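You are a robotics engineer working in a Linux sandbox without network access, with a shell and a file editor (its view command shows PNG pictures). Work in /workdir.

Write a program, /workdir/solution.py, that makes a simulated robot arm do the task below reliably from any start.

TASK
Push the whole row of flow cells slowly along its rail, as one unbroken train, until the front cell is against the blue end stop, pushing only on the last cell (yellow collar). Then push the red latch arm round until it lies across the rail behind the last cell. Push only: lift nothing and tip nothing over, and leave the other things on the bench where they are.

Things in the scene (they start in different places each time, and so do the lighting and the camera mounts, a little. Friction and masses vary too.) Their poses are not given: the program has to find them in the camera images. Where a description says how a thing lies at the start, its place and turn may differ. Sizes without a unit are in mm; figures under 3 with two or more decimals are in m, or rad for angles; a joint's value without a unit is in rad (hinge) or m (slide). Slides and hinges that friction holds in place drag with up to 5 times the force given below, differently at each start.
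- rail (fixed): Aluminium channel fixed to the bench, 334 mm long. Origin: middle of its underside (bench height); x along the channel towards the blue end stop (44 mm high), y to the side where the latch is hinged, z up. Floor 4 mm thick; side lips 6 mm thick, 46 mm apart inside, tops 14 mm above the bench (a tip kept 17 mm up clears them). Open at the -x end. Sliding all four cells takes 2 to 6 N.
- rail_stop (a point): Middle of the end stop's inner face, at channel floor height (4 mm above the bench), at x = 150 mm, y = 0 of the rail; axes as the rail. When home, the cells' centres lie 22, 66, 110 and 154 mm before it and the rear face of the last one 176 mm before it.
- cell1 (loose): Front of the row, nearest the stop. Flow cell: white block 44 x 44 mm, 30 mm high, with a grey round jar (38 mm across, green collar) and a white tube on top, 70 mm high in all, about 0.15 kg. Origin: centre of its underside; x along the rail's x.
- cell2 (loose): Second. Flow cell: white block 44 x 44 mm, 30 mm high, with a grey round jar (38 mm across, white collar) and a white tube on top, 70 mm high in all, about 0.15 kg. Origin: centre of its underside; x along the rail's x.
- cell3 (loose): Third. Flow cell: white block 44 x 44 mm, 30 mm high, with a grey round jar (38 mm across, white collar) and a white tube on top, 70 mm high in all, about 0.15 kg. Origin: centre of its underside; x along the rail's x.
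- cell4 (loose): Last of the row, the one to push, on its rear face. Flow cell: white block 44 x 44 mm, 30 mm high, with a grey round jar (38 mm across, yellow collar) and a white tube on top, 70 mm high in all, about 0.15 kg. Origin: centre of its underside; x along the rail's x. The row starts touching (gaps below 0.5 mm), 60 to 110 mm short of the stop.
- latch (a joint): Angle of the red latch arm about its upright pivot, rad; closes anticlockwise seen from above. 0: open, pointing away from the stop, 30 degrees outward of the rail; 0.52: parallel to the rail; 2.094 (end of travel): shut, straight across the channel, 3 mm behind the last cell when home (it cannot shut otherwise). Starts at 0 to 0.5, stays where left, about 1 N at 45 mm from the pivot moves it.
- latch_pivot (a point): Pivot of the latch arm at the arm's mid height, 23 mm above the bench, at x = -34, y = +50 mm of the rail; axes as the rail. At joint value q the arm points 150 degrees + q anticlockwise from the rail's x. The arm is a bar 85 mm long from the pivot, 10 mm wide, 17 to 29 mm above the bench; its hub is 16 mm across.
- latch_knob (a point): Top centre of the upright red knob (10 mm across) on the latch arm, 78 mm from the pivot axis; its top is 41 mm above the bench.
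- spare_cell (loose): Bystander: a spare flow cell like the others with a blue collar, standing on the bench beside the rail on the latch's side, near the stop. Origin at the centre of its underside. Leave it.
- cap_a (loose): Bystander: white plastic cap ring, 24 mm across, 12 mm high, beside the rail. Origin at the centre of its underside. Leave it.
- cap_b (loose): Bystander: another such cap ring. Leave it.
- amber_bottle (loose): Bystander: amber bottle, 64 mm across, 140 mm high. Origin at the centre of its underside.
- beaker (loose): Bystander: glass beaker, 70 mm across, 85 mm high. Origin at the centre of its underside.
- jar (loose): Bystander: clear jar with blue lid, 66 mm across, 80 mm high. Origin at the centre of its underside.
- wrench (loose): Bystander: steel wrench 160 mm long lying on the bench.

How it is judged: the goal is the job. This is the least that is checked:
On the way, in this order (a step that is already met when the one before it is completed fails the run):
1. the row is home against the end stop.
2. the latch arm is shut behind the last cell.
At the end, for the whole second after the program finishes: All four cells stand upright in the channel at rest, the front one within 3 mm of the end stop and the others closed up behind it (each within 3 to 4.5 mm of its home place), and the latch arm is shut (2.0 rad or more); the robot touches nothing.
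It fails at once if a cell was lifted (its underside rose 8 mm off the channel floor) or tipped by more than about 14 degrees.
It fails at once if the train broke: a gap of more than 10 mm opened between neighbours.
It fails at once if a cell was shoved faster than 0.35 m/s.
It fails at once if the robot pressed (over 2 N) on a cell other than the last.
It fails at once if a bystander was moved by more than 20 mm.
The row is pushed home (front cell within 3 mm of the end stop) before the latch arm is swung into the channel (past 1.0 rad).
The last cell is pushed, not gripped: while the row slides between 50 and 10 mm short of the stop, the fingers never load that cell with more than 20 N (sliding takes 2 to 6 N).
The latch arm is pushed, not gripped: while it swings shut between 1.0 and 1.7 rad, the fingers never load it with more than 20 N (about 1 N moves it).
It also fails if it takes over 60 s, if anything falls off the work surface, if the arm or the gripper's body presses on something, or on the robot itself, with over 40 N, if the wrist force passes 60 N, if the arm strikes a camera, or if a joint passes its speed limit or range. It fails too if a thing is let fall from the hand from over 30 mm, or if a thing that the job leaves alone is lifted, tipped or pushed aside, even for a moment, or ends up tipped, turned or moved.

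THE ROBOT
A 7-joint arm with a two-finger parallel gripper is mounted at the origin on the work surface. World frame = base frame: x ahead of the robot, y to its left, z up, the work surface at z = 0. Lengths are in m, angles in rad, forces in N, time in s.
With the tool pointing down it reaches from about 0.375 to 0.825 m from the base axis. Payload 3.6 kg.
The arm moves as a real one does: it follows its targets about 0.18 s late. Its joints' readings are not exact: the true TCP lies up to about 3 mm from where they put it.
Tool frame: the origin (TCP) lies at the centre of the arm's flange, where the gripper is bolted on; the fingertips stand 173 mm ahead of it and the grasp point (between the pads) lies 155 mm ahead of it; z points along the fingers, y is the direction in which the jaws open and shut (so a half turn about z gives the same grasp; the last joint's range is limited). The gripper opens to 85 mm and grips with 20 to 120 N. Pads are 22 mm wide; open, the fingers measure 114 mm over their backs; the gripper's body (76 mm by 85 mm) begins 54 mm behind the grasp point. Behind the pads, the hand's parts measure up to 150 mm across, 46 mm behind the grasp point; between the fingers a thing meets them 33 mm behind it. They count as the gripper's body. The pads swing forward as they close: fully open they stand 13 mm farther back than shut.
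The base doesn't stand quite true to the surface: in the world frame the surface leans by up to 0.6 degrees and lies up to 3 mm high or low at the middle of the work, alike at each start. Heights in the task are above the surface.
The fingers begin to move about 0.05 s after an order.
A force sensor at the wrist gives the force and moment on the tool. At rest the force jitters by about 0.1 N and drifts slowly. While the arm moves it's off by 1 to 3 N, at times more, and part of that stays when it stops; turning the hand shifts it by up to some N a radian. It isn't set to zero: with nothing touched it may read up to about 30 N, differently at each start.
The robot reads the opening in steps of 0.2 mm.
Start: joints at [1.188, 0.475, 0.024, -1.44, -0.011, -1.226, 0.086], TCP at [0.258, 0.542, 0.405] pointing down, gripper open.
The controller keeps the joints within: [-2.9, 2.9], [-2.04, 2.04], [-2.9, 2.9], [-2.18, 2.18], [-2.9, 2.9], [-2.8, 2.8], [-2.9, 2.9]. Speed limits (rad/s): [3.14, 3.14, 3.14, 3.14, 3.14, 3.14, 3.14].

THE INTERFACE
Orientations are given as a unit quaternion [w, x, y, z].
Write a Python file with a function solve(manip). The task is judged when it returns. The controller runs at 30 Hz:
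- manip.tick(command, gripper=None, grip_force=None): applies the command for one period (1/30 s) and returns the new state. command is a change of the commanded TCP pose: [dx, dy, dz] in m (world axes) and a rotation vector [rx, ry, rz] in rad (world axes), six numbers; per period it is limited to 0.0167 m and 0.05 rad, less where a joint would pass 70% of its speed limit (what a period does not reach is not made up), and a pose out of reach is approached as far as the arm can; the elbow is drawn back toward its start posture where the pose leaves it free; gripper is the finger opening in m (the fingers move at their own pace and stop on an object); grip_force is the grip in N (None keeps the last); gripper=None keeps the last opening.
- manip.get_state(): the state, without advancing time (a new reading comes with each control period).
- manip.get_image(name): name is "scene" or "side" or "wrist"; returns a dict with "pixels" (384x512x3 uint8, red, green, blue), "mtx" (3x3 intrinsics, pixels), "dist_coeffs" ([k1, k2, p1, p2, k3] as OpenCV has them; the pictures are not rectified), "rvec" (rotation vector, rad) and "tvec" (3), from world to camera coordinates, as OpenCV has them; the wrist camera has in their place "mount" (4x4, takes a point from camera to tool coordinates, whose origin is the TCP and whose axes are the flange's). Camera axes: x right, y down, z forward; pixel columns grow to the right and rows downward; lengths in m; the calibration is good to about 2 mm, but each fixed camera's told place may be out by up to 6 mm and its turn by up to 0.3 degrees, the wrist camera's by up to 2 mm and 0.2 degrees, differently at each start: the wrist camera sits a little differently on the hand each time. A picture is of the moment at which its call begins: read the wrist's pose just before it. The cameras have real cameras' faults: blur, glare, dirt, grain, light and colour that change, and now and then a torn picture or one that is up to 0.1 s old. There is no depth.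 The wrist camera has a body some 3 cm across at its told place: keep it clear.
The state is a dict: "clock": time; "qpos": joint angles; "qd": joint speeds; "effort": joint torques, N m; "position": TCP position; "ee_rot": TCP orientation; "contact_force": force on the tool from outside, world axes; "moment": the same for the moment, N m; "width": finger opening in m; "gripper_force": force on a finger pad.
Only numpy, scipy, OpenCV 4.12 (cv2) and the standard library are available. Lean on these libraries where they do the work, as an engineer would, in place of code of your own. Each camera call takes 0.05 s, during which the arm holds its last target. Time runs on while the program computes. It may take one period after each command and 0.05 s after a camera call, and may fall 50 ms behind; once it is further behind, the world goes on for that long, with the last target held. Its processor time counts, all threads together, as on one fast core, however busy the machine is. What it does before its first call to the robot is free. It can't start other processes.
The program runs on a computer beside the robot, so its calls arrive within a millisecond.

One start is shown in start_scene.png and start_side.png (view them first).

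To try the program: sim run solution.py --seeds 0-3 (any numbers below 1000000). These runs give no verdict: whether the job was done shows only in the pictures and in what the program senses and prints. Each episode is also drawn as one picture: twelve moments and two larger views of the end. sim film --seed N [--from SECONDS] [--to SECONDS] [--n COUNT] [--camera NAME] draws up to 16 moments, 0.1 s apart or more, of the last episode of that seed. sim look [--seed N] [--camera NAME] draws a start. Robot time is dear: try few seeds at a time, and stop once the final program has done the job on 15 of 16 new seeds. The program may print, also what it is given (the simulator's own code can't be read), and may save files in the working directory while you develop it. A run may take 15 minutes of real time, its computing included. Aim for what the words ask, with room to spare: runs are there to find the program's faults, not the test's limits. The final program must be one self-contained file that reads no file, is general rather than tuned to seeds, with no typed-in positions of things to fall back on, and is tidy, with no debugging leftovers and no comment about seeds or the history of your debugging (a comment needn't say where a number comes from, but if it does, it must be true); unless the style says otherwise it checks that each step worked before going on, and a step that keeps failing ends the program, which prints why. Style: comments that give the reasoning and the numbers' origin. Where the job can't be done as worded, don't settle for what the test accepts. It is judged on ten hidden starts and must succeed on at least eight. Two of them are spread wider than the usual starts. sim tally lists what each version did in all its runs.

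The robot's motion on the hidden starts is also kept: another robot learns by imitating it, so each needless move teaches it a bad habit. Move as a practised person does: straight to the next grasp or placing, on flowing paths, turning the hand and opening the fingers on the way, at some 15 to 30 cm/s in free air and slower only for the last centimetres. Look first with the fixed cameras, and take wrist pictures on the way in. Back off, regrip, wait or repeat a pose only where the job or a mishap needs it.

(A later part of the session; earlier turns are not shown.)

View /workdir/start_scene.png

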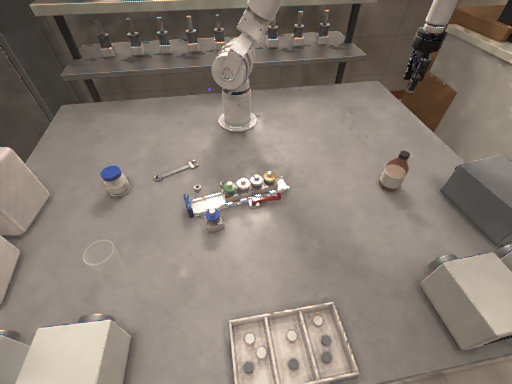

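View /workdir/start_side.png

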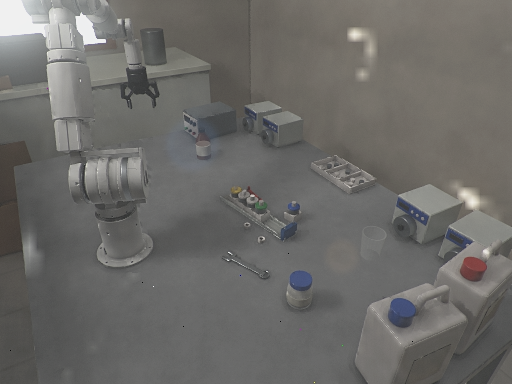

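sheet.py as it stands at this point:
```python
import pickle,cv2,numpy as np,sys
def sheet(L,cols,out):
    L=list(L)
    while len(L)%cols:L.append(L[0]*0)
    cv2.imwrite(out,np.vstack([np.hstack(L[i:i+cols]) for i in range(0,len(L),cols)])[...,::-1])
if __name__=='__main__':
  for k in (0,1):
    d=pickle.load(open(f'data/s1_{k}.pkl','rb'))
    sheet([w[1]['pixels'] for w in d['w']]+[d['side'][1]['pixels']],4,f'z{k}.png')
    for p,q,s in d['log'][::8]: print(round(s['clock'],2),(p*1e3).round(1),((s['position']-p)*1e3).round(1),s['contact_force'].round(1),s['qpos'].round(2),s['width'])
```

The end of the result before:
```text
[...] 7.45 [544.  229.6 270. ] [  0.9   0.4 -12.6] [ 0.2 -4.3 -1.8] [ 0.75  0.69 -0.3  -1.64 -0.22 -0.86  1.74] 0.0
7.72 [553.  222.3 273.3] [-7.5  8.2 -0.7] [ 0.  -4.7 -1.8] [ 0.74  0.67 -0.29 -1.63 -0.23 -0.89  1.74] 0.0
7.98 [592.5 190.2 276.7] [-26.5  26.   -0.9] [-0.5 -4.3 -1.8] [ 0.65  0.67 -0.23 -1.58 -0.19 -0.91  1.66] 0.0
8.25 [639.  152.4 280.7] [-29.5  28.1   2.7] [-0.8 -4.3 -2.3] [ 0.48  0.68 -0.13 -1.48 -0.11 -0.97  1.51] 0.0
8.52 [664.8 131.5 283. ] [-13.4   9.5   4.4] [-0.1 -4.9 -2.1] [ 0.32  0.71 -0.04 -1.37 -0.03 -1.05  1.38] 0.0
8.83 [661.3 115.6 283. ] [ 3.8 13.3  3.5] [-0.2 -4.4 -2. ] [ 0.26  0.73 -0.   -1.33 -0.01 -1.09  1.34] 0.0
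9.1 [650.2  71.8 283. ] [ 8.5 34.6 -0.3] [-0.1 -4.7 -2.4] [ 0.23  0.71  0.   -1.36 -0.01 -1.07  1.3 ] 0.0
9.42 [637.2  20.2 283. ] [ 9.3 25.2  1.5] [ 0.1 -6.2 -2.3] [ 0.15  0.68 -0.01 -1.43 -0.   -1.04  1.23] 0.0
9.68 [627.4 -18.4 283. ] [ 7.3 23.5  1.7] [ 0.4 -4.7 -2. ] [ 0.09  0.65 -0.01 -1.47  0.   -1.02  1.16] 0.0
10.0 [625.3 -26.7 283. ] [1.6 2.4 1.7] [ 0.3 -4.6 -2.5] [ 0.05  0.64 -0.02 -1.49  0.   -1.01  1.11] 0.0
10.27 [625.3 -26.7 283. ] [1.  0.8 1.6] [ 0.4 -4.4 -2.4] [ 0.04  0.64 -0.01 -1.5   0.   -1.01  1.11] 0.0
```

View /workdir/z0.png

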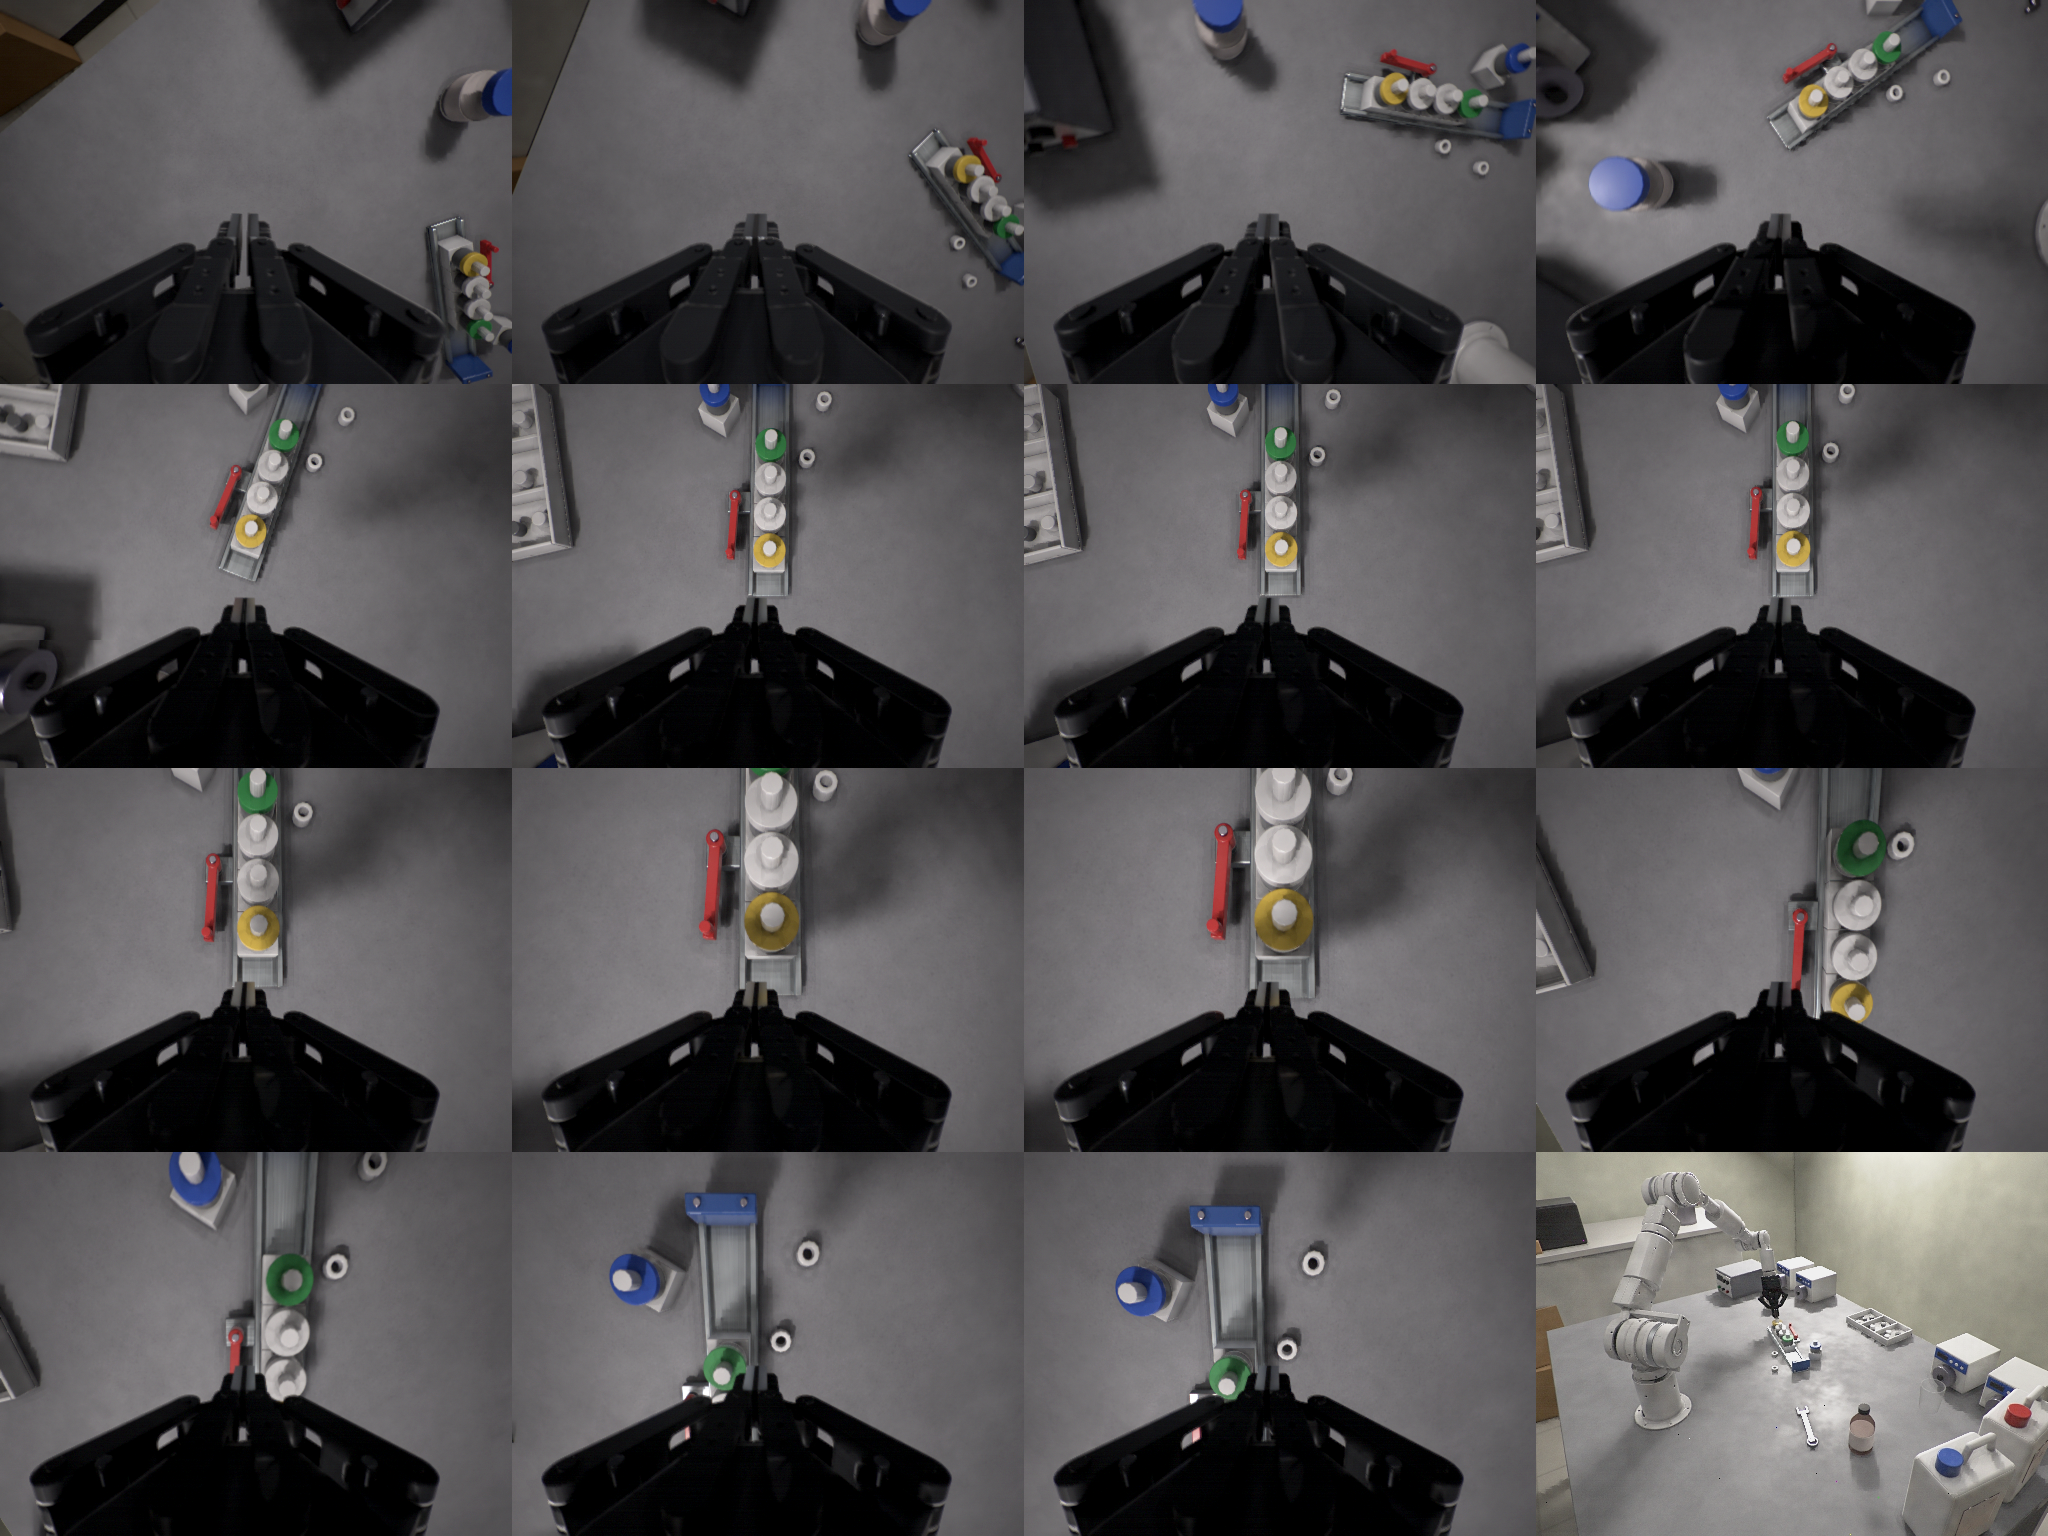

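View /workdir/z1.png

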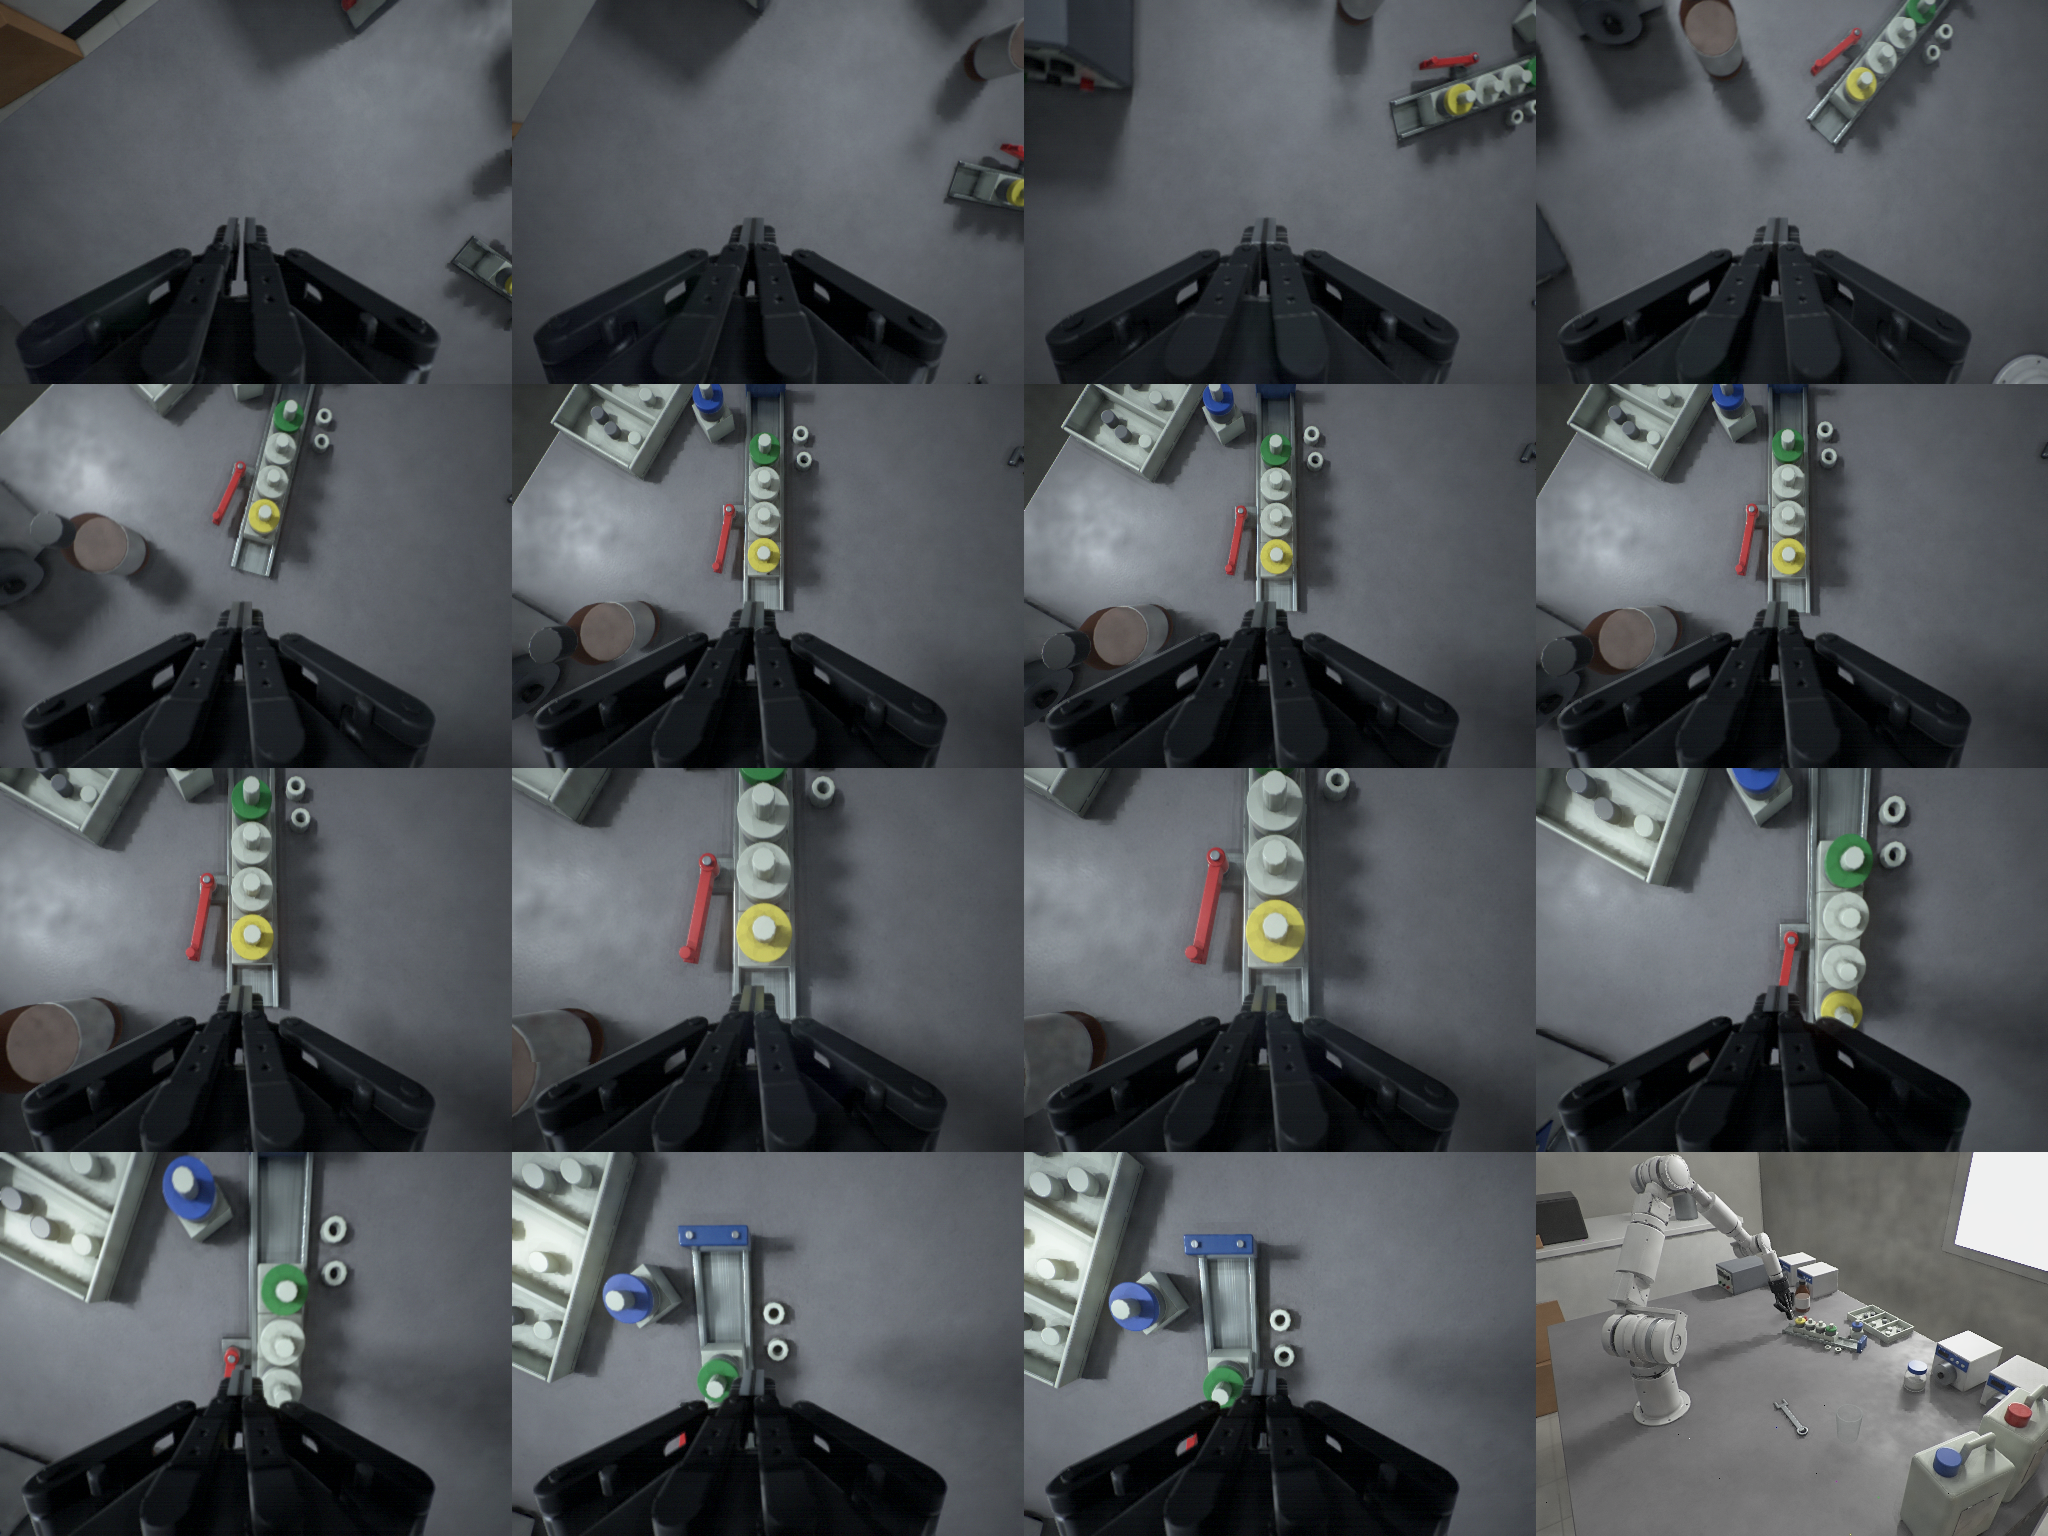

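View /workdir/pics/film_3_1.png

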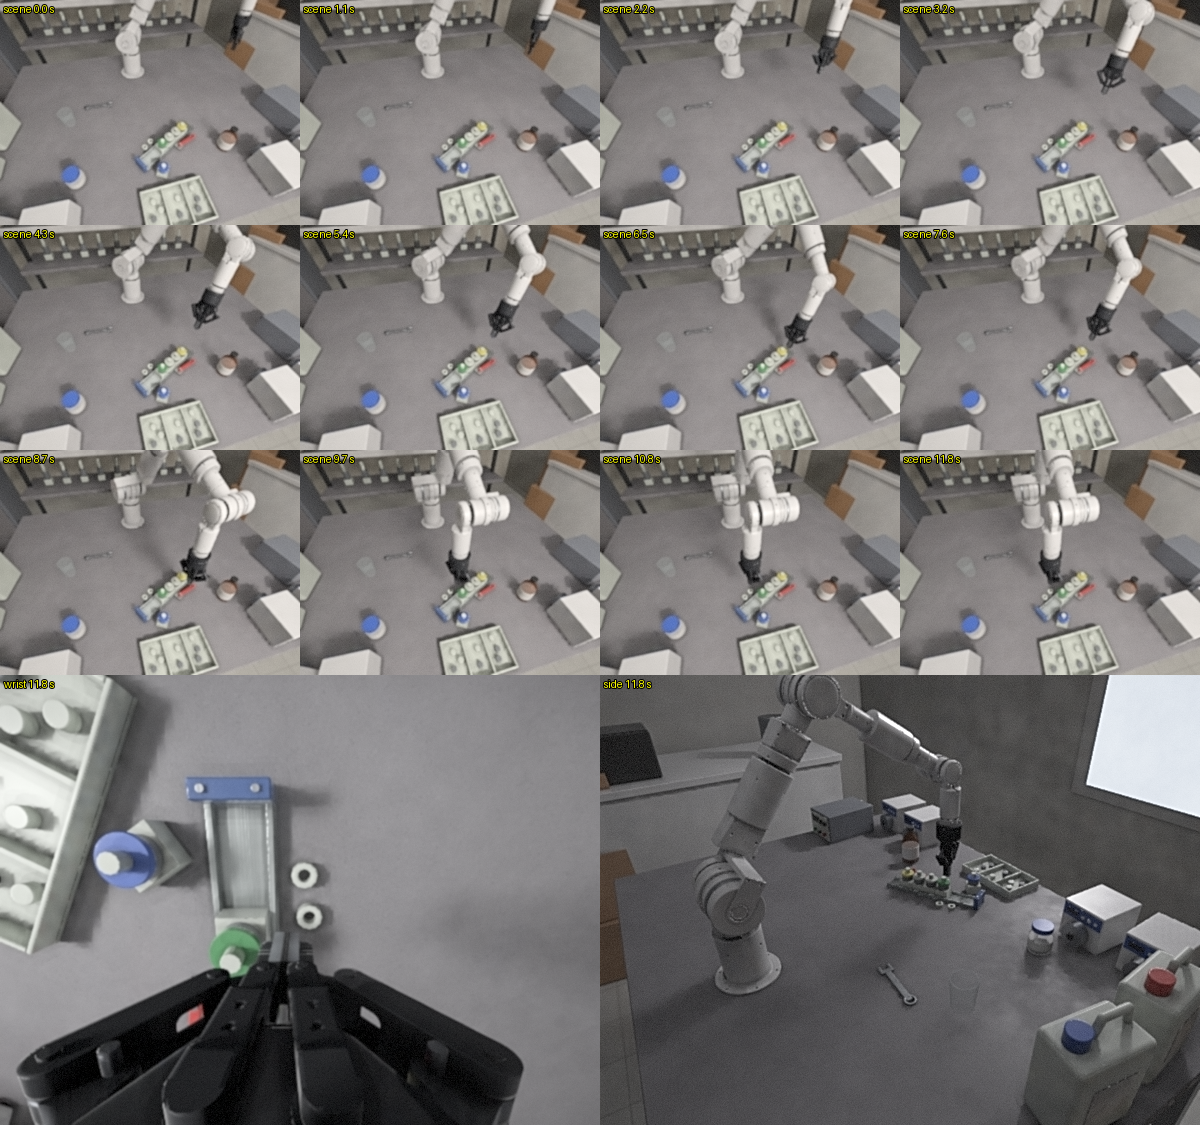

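```bash
cd /workdir; for s in $(seq 10 39); do sim look --seed $s >/dev/null; done; ls pics | wc -l; python3 -c "
import cv2,numpy as np,glob,re
from sheet import sheet
F=sorted(glob.glob('pics/look_*.png'),key=lambda f:int(re.findall(r'\d+',f)[0]))[7:]
print(F[0],F[-1])
L=[]
for i,f in enumerate(F):
    a=cv2.imread(f)[120:340,90:490,::-1].copy();cv2.putText(a,str(10+i),(3,15),0,.5,(255,255,0));L.append(a)
sheet(L,5,'z.png')"
```

View /workdir/z.png

```text
39
pics/look_8.png pics/look_37.png
```

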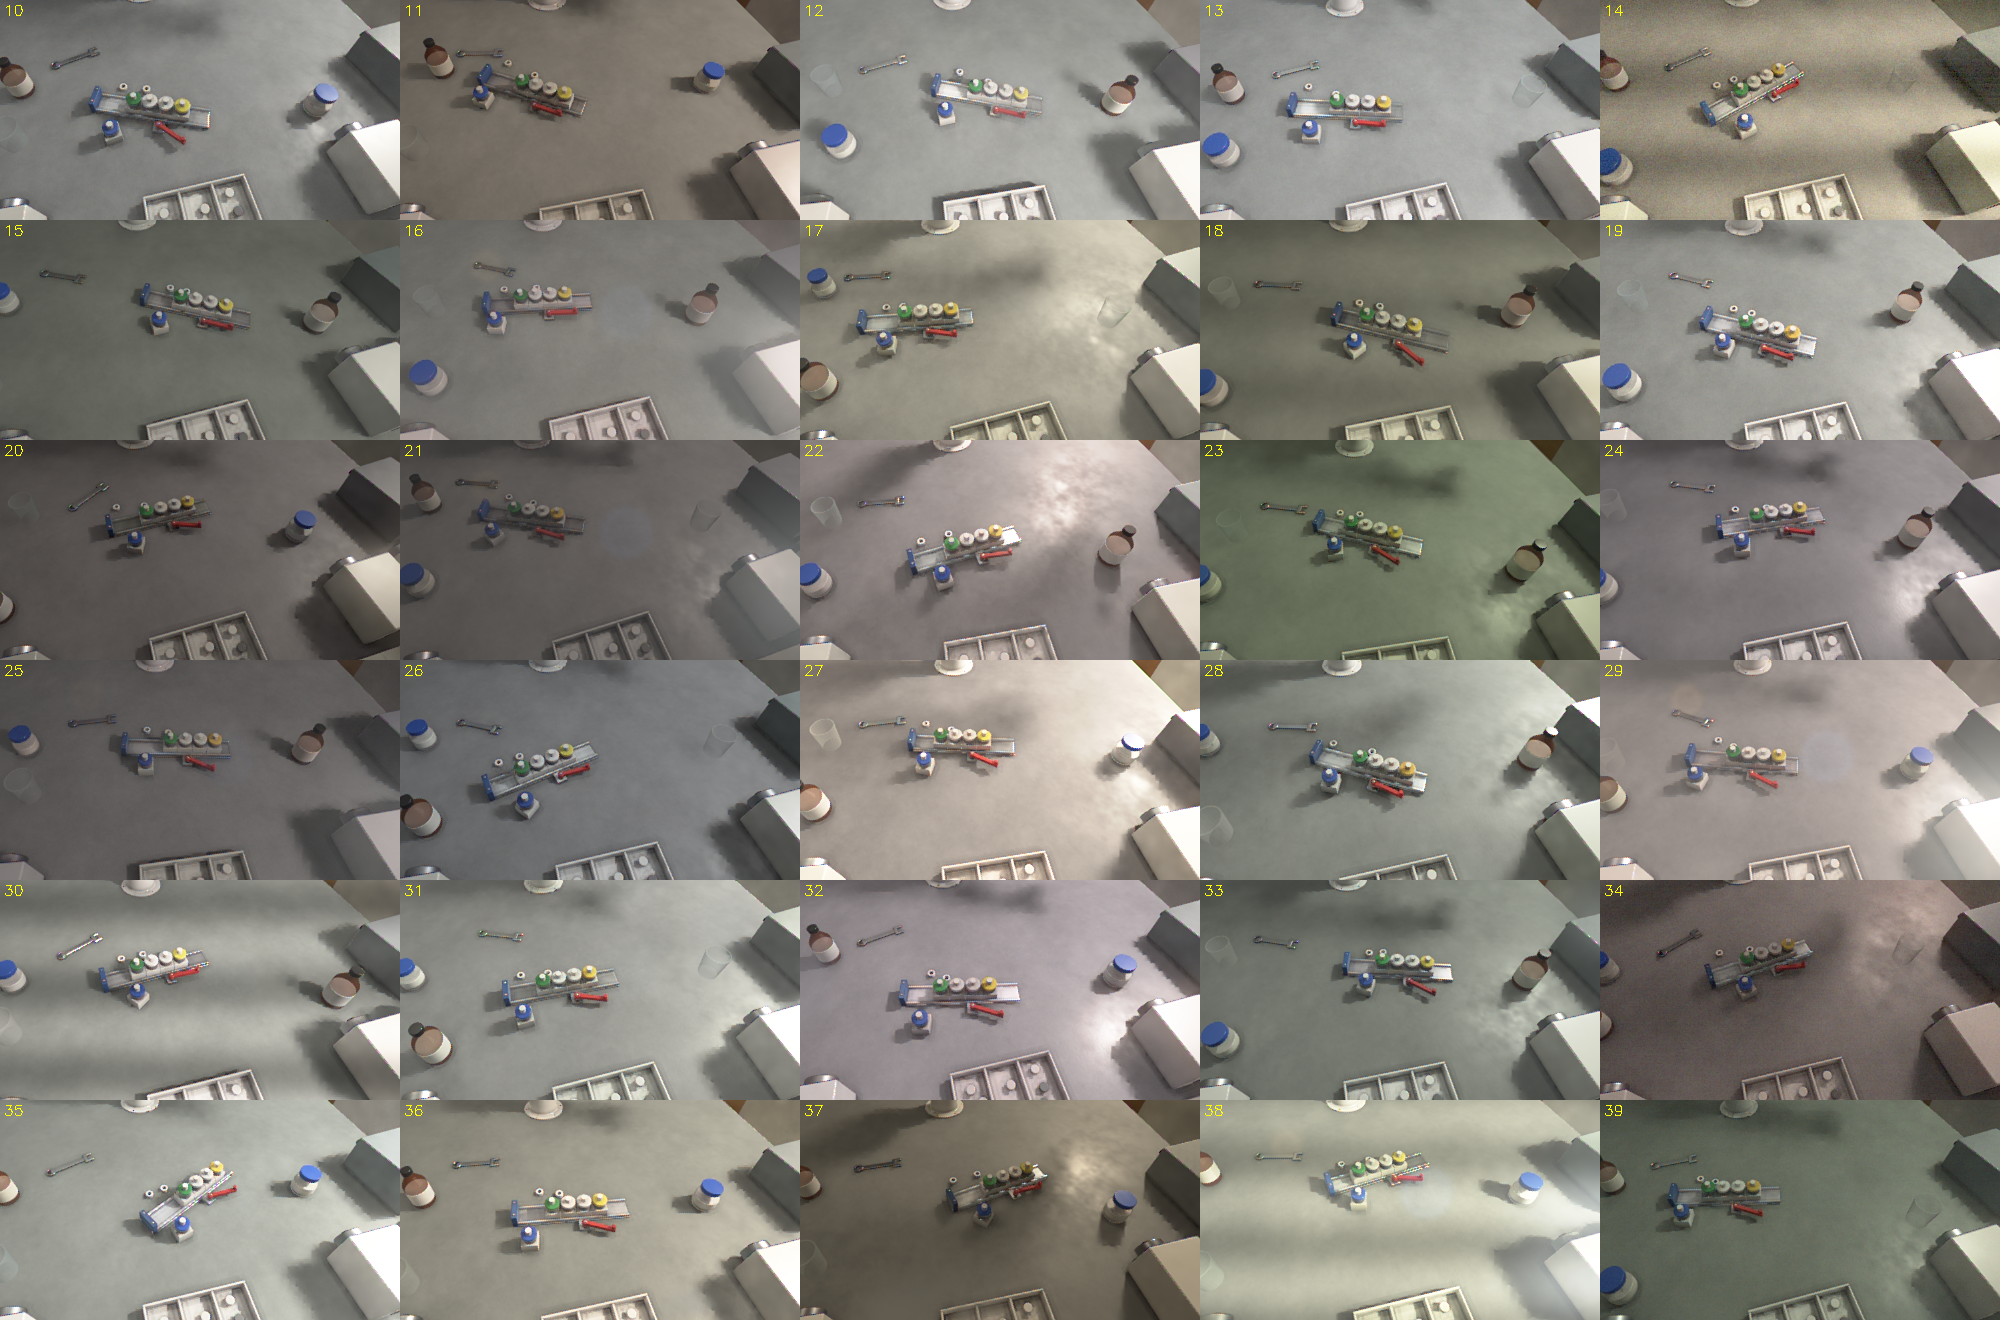

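```bash
cd /workdir; cat > t2.py <<'E'
import pickle,cv2,numpy as np,time
from scipy.spatial.transform import Rotation as R
from scipy.optimize import least_squares
from sheet import sheet
HUES={'y':(48,18),'g':(135,35),'r':(355,18)}
def seg(px):
    f=cv2.GaussianBlur(px.astype(np.float32),(0,0),.8); g=np.median(f[:210:4,::4].reshape(-1,3),0)
    hsv=cv2.cvtColor(f*(g.mean()/g)/255,cv2.COLOR_RGB2HSV);o={}
    for k,(h,w) in HUES.items():
        o[k]=((abs((hsv[...,0]-h+180)%360-180)<w)&(hsv[...,1]>.3)&(hsv[...,2]>.12)).astype(np.uint8)
    return o
def cam(st,im):
    Rt=R.from_quat(st['ee_rot'],scalar_first=True).as_matrix();M=im['mount']
    return st['position']+Rt@M[:3,3],Rt@M[:3,:3]
def sdf(kind,C,D,th,dim):
    X,Y,Z,yaw,d,q=th;r,z0,z1,hub=dim
    c,s=np.cos(yaw),np.sin(yaw);Rm=np.array([[c,-s,0],[s,c,0],[0,0,1]])
    C=(C-[X,Y,Z])@Rm;D=D@Rm
    def at(a,b):
        z=np.linspace(a,b,5)[:,None];t=(z-C[:,2])/D[:,2];return C[:,0]+t*D[:,0]+1j*(C[:,1]+t*D[:,1])
    if kind in'yg':
        return (abs(at(z0,z1)-(-.004-d+(.1326 if kind=='g' else 0)))-r).min(0)
    f=lambda p:(p-(-.034+.05j))*np.exp(-1j*(np.radians(150)+q))
    p=f(at(.017,.029));bar=np.maximum(abs(p.real-.0425)-.0425,abs(p.imag)-.005).min(0)
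    return np.minimum.reduce([bar,(abs(f(at(.017,hub)))-.008).min(0),(abs(f(at(.029,.041))-.078)-.005).min(0)])
L=[]
for k,(y,g) in enumerate([((.5314,.1946),(.5012,.0676)),((.598,.129),(.66,.0145))]):
    d=pickle.load(open(f'data/s1_{k}.pkl','rb'))
    y=np.array(y);g=np.array(g);ex=(g-y)/np.linalg.norm(g-y);o=y+ex*.1
    th=np.r_[o,0,np.arctan2(ex[1],ex[0]),.096,.4];dim=np.array([.02,.052,.058,.029])
    obs=[]
    for i,(st,im,_) in enumerate(d['w']):
        if i<3 or i>12:continue
        C,Rc=cam(st,im);ms=seg(im['pixels']);vis=im['pixels'].copy()
        for kind,m in ms.items():
            cs=cv2.findContours(m,cv2.RETR_EXTERNAL,cv2.CHAIN_APPROX_NONE)[0]
            if not cs:continue
            c=max(cs,key=cv2.contourArea)[:,0].astype(float)
            if len(c)<40 or c[:,1].max()>205 or c[:,1].min()<1:continue
            if kind!='r':
                h=cv2.convexHull(c.astype(np.int32));c=c[[cv2.pointPolygonTest(h,tuple(p),True)<1 for p in c]]
            vis[c[:,1].astype(int),c[:,0].astype(int)]=(255,0,255)
            u=cv2.undistortPoints(c[:,None],im['mtx'],im['dist_coeffs'])[:,0]
            obs.append((i,kind,np.tile(C,(len(c),1)),np.c_[u,np.ones(len(u))]@Rc.T))
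        if i in(5,8,10):L.append(cv2.resize(vis[:220,150:350],None,fx=3,fy=3,interpolation=cv2.INTER_CUBIC))
    def res(x,obs):return np.concatenate([sdf(kd,C,D,x[:6],x[6:10])-x[10+'ygr'.index(kd)]*(C[:,2]-.04)/224 for _,kd,C,D in obs])*1e3
    x=np.r_[th,dim,0,0,0]
    for fs in(5,.5):x=least_squares(res,x,args=(obs,),loss='cauchy',f_scale=fs,x_scale='jac').x
    print(np.round(x,4));print([(o[0],o[1],round(np.median(abs(res(x,[o]))),2)) for o in obs])
    for i in range(3,13):
        ob=[o for o in obs if o[0]==i]
        if ob:
          f=lambda t:res(np.r_[x[:3]+t,x[3:]],ob)
          print(i,len(ob),(least_squares(f,np.zeros(3),loss='cauchy',f_scale=.5,x_scale=1e-3).x*1e3).round(1))
sheet(L,3,'z.png')
E
python3 t2.py
```

View /workdir/z.png

```text
[ 0.494   0.0932  0.0022 -1.8058  0.1078  0.471   0.0199  0.0572  0.0512
  0.0292  0.1586 -0.0601 -0.5771]
[(3, 'y', np.float64(0.69)), (3, 'g', np.float64(0.73)), (3, 'r', np.float64(0.48)), (4, 'y', np.float64(0.3)), (4, 'g', np.float64(0.39)), (4, 'r', np.float64(0.38)), (5, 'y', np.float64(0.58)), (5, 'g', np.float64(0.49)), (5, 'r', np.float64(0.49)), (6, 'y', np.float64(0.58)), (6, 'g', np.float64(0.41)), (6, 'r', np.float64(0.5)), (7, 'y', np.float64(0.41)), (7, 'g', np.float64(0.38)), (7, 'r', np.float64(0.48)), (8, 'y', np.float64(0.19)), (8, 'g', np.float64(0.41)), (8, 'r', np.float64(0.3)), (9, 'y', np.float64(0.43)), (9, 'r', np.float64(0.32)), (10, 'y', np.float64(0.51)), (10, 'r', np.float64(0.3)), (11, 'g', np.float64(0.3)), (12, 'g', np.float64(0.28))]
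3 3 [ 0.4 -1.  -0.4]
4 3 [-0.1 -0.  -0. ]
5 3 [-0.1  0.8  0. ]
6 3 [-0.2  0.7  0. ]
7 3 [-0.2  0.4 -0.2]
8 3 [ 0.1 -0.1 -0.5]
9 2 [ 0.1 -0.8 -0.9]
10 2 [ 0.1 -0.9 -0.7]
11 1 [-0.2 -0.2 -0.9]
12 1 [0.1 0.3 1.2]
[ 0.6343  0.0491  0.0013 -1.0704  0.0958  0.3433  0.0205  0.0515  0.0589
  0.0162 -0.3345 -0.8589 -0.5823]
[(3, 'y', np.float64(0.55)), (3, 'r', np.float64(1.2)), (4, 'y', np.float64(0.36)), (4, 'g', np.float64(0.48)), (4, 'r', np.float64(0.6)), (5, 'y', np.float64(0.5)), (5, 'g', np.float64(0.43)), (5, 'r', np.float64(0.51)), (6, 'y', np.float64(0.49)), (6, 'g', np.float64(0.39)), (6, 'r', np.float64(0.49)), (7, 'y', np.float64(0.47)), (7, 'g', np.float64(0.36)), (7, 'r', np.float64(0.44)), (8, 'y', np.float64(0.29)), (8, 'g', np.float64(0.31)), (8, 'r', np.float64(0.33)), (9, 'y', np.float64(0.48)), (9, 'r', np.float64(0.34)), (10, 'y', np.float64(0.54)), (10, 'r', np.float64(0.34)), (11, 'g', np.float64(0.25)), (12, 'g', np.float64(0.3))]
3 2 [-0.3 -1.2 -2. ]
4 3 [-0.4  0.  -0.2]
5 3 [-0.2  0.8  0.5]
6 3 [-0.2  0.6  0.3]
7 3 [-0.3  0.5  0.4]
8 3 [ 0.  -0.2  0.2]
9 2 [ 0.5 -0.6 -0.5]
10 2 [ 0.5 -0.7 -0.6]
11 1 [0.2 0.5 1.5]
12 1 [-0.   0.3  1. ]
```

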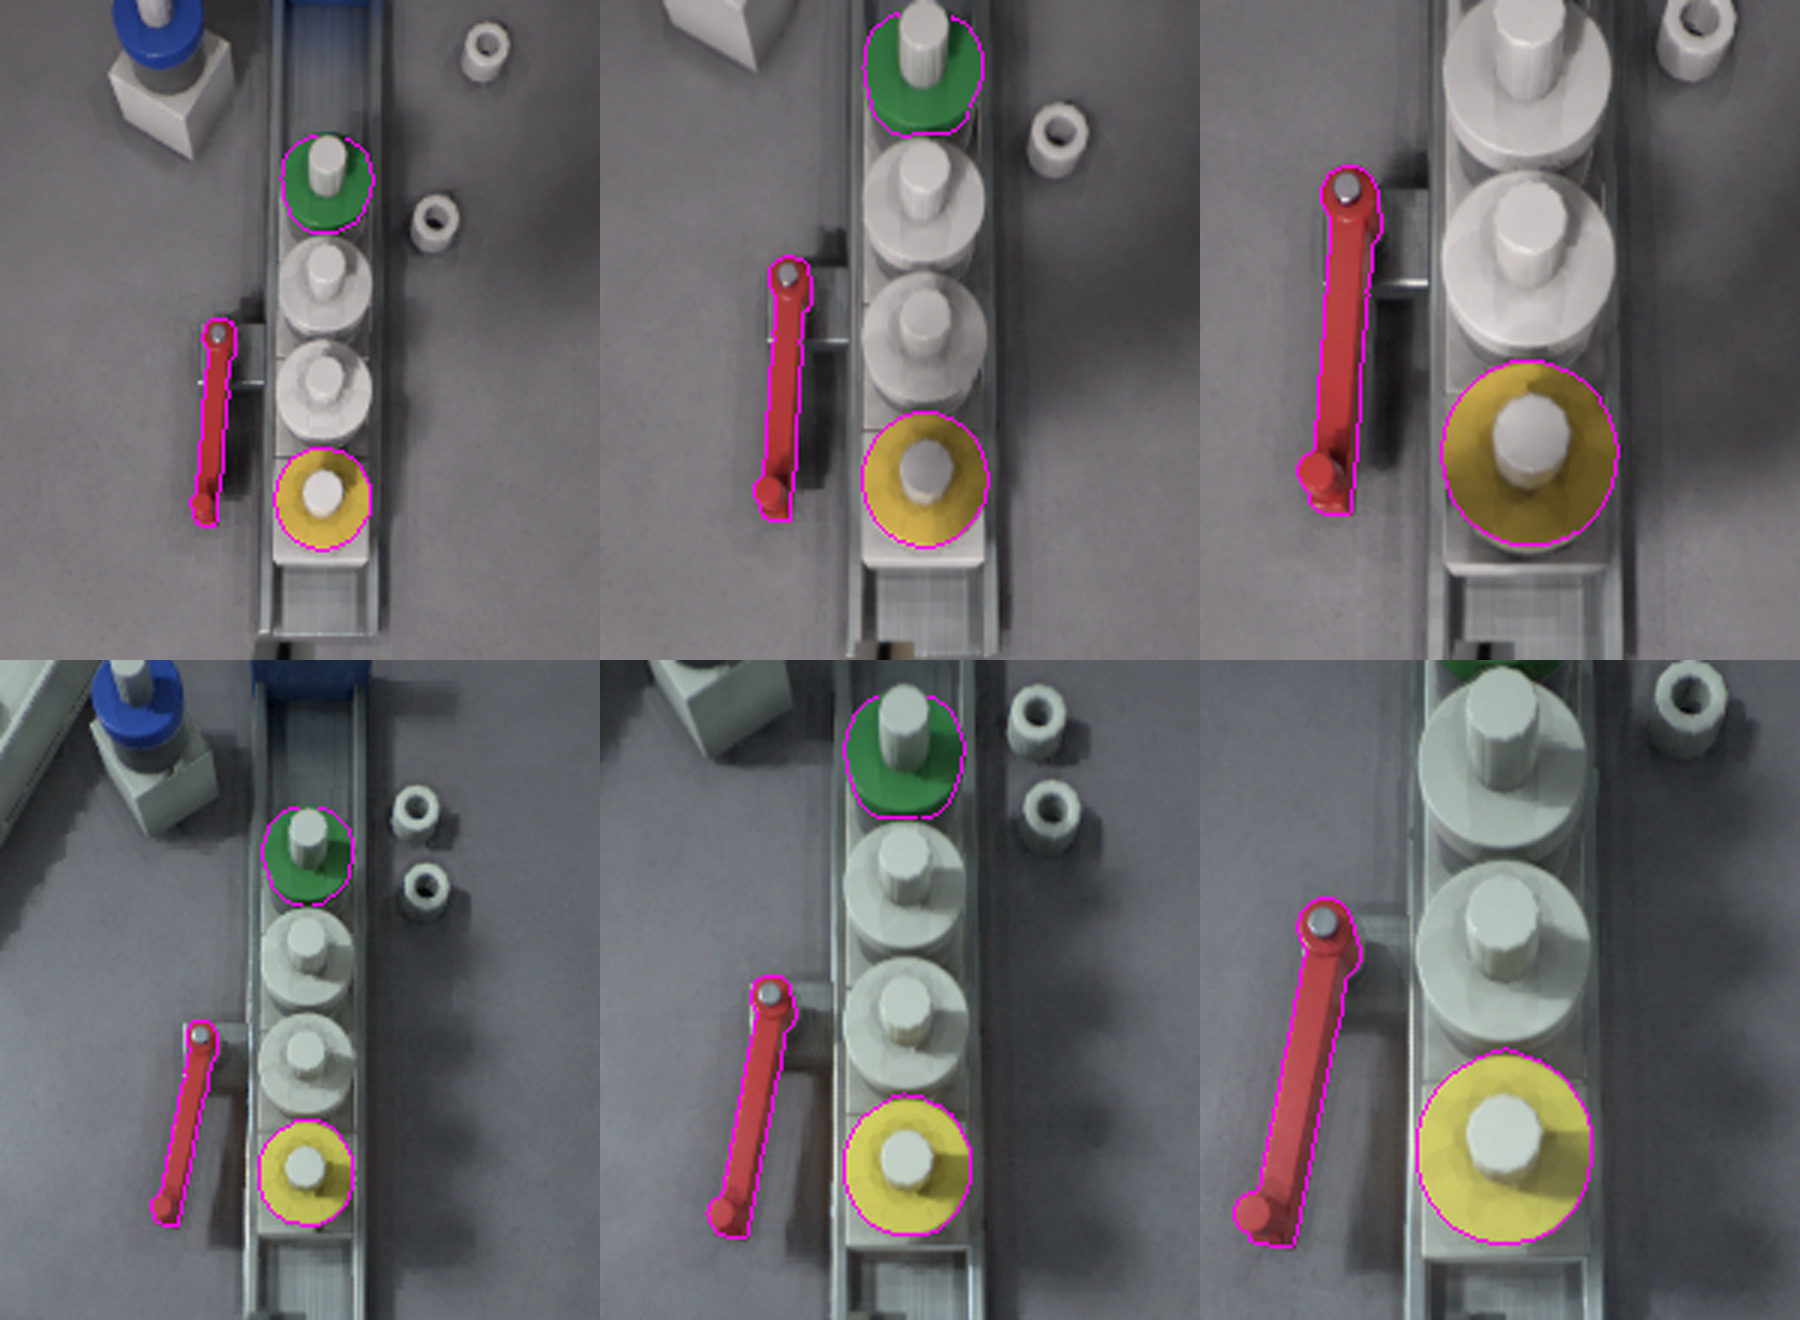

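```bash
cd /workdir; cat > kin.py <<'E'
import pickle,numpy as np
from scipy.spatial.transform import Rotation as R
from scipy.optimize import least_squares
def fk(q,L,sg):
    M=np.eye(3);p=np.zeros(3)
    for i in range(7):
        ax=np.array([0,0,1.]) if i%2==0 else np.array([0,sg[i//2],0.])
        M=M@R.from_rotvec(ax*q[i]).as_matrix()
        p=p+M@np.array({0:[0,0,L[0]],2:[L[4],0,L[1]],4:[0,0,L[2]],3:[L[5],0,0],6:[0,0,L[3]]}.get(i,[0,0,0]))
    return p,M
if __name__=='__main__':
  S=[s for k in(0,1) for _,_,s in pickle.load(open(f'data/s1_{k}.pkl','rb'))['log'][::15]]
  sg=(1,-1,-1)
  r=least_squares(lambda L:np.concatenate([fk(s['qpos'],L,sg)[0]-s['position'] for s in S]),[.3,.4,.4,.2,0,0]);print(r.x,abs(r.fun).max())
  print((R.from_matrix(fk(S[9]['qpos'],r.x,sg)[1]).inv()*R.from_quat(S[9]['ee_rot'],scalar_first=True)).as_rotvec())
  for k in(0,1):
    lg=pickle.load(open(f'data/s1_{k}.pkl','rb'))['log'];t=np.array([s['clock'] for _,_,s in lg]);P=np.array([p for p,_,_ in lg]);M=np.array([s['position'] for _,_,s in lg])
    for lag in(.1,.12,.14,.16,.18):
        e=M-np.c_[[np.interp(t-lag,t,P[:,i]) for i in range(3)]].T;print(lag,(e.mean(0)*1e3).round(1),(e.std(0)*1e3).round(1))
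E
python3 kin.py
sed -e 's/f(at(.017,hub))/f(at(hub,.029))/; s/.058,.029\]/.058,.012]/' t2.py > t3.py; python3 t3.py | grep -A1 '^\[ 0'
```

```text
[ 0.41127416  0.52466203  0.43223708  0.28412793 -0.03520468  0.04743424] 0.044982516189670224
[8.71853739e-17 8.71853739e-17 3.14118408e+00]
0.1 [-0.6  4.2  3.3] [5.2 4.5 3.8]
0.12 [-0.2  3.2  3.1] [3.9 3.5 3.1]
0.14 [0.2 2.3 2.9] [2.7 2.5 2.4]
0.16 [0.5 1.4 2.7] [1.6 1.6 1.8]
0.18 [0.9 0.4 2.5] [1.  1.1 1.5]
0.1 [-1.7  4.3  3.1] [4.2 4.4 3.7]
0.12 [-1.   3.2  2.9] [3.1 3.4 2.9]
0.14 [-0.3  2.1  2.6] [2.1 2.5 2.3]
0.16 [0.4 1.  2.4] [1.2 1.8 1.7]
0.18 [ 1.2 -0.   2.2] [0.9 1.8 1.5]
[ 0.494   0.0932  0.0024 -1.8058  0.1078  0.4716  0.0199  0.057   0.051
  0.0163  0.1588 -0.06   -0.5802]
--
[ 0.6342  0.0493  0.0011 -1.0704  0.0956  0.3412  0.0205  0.0518  0.0591
  0.0166 -0.3325 -0.8567 -0.6303]
```

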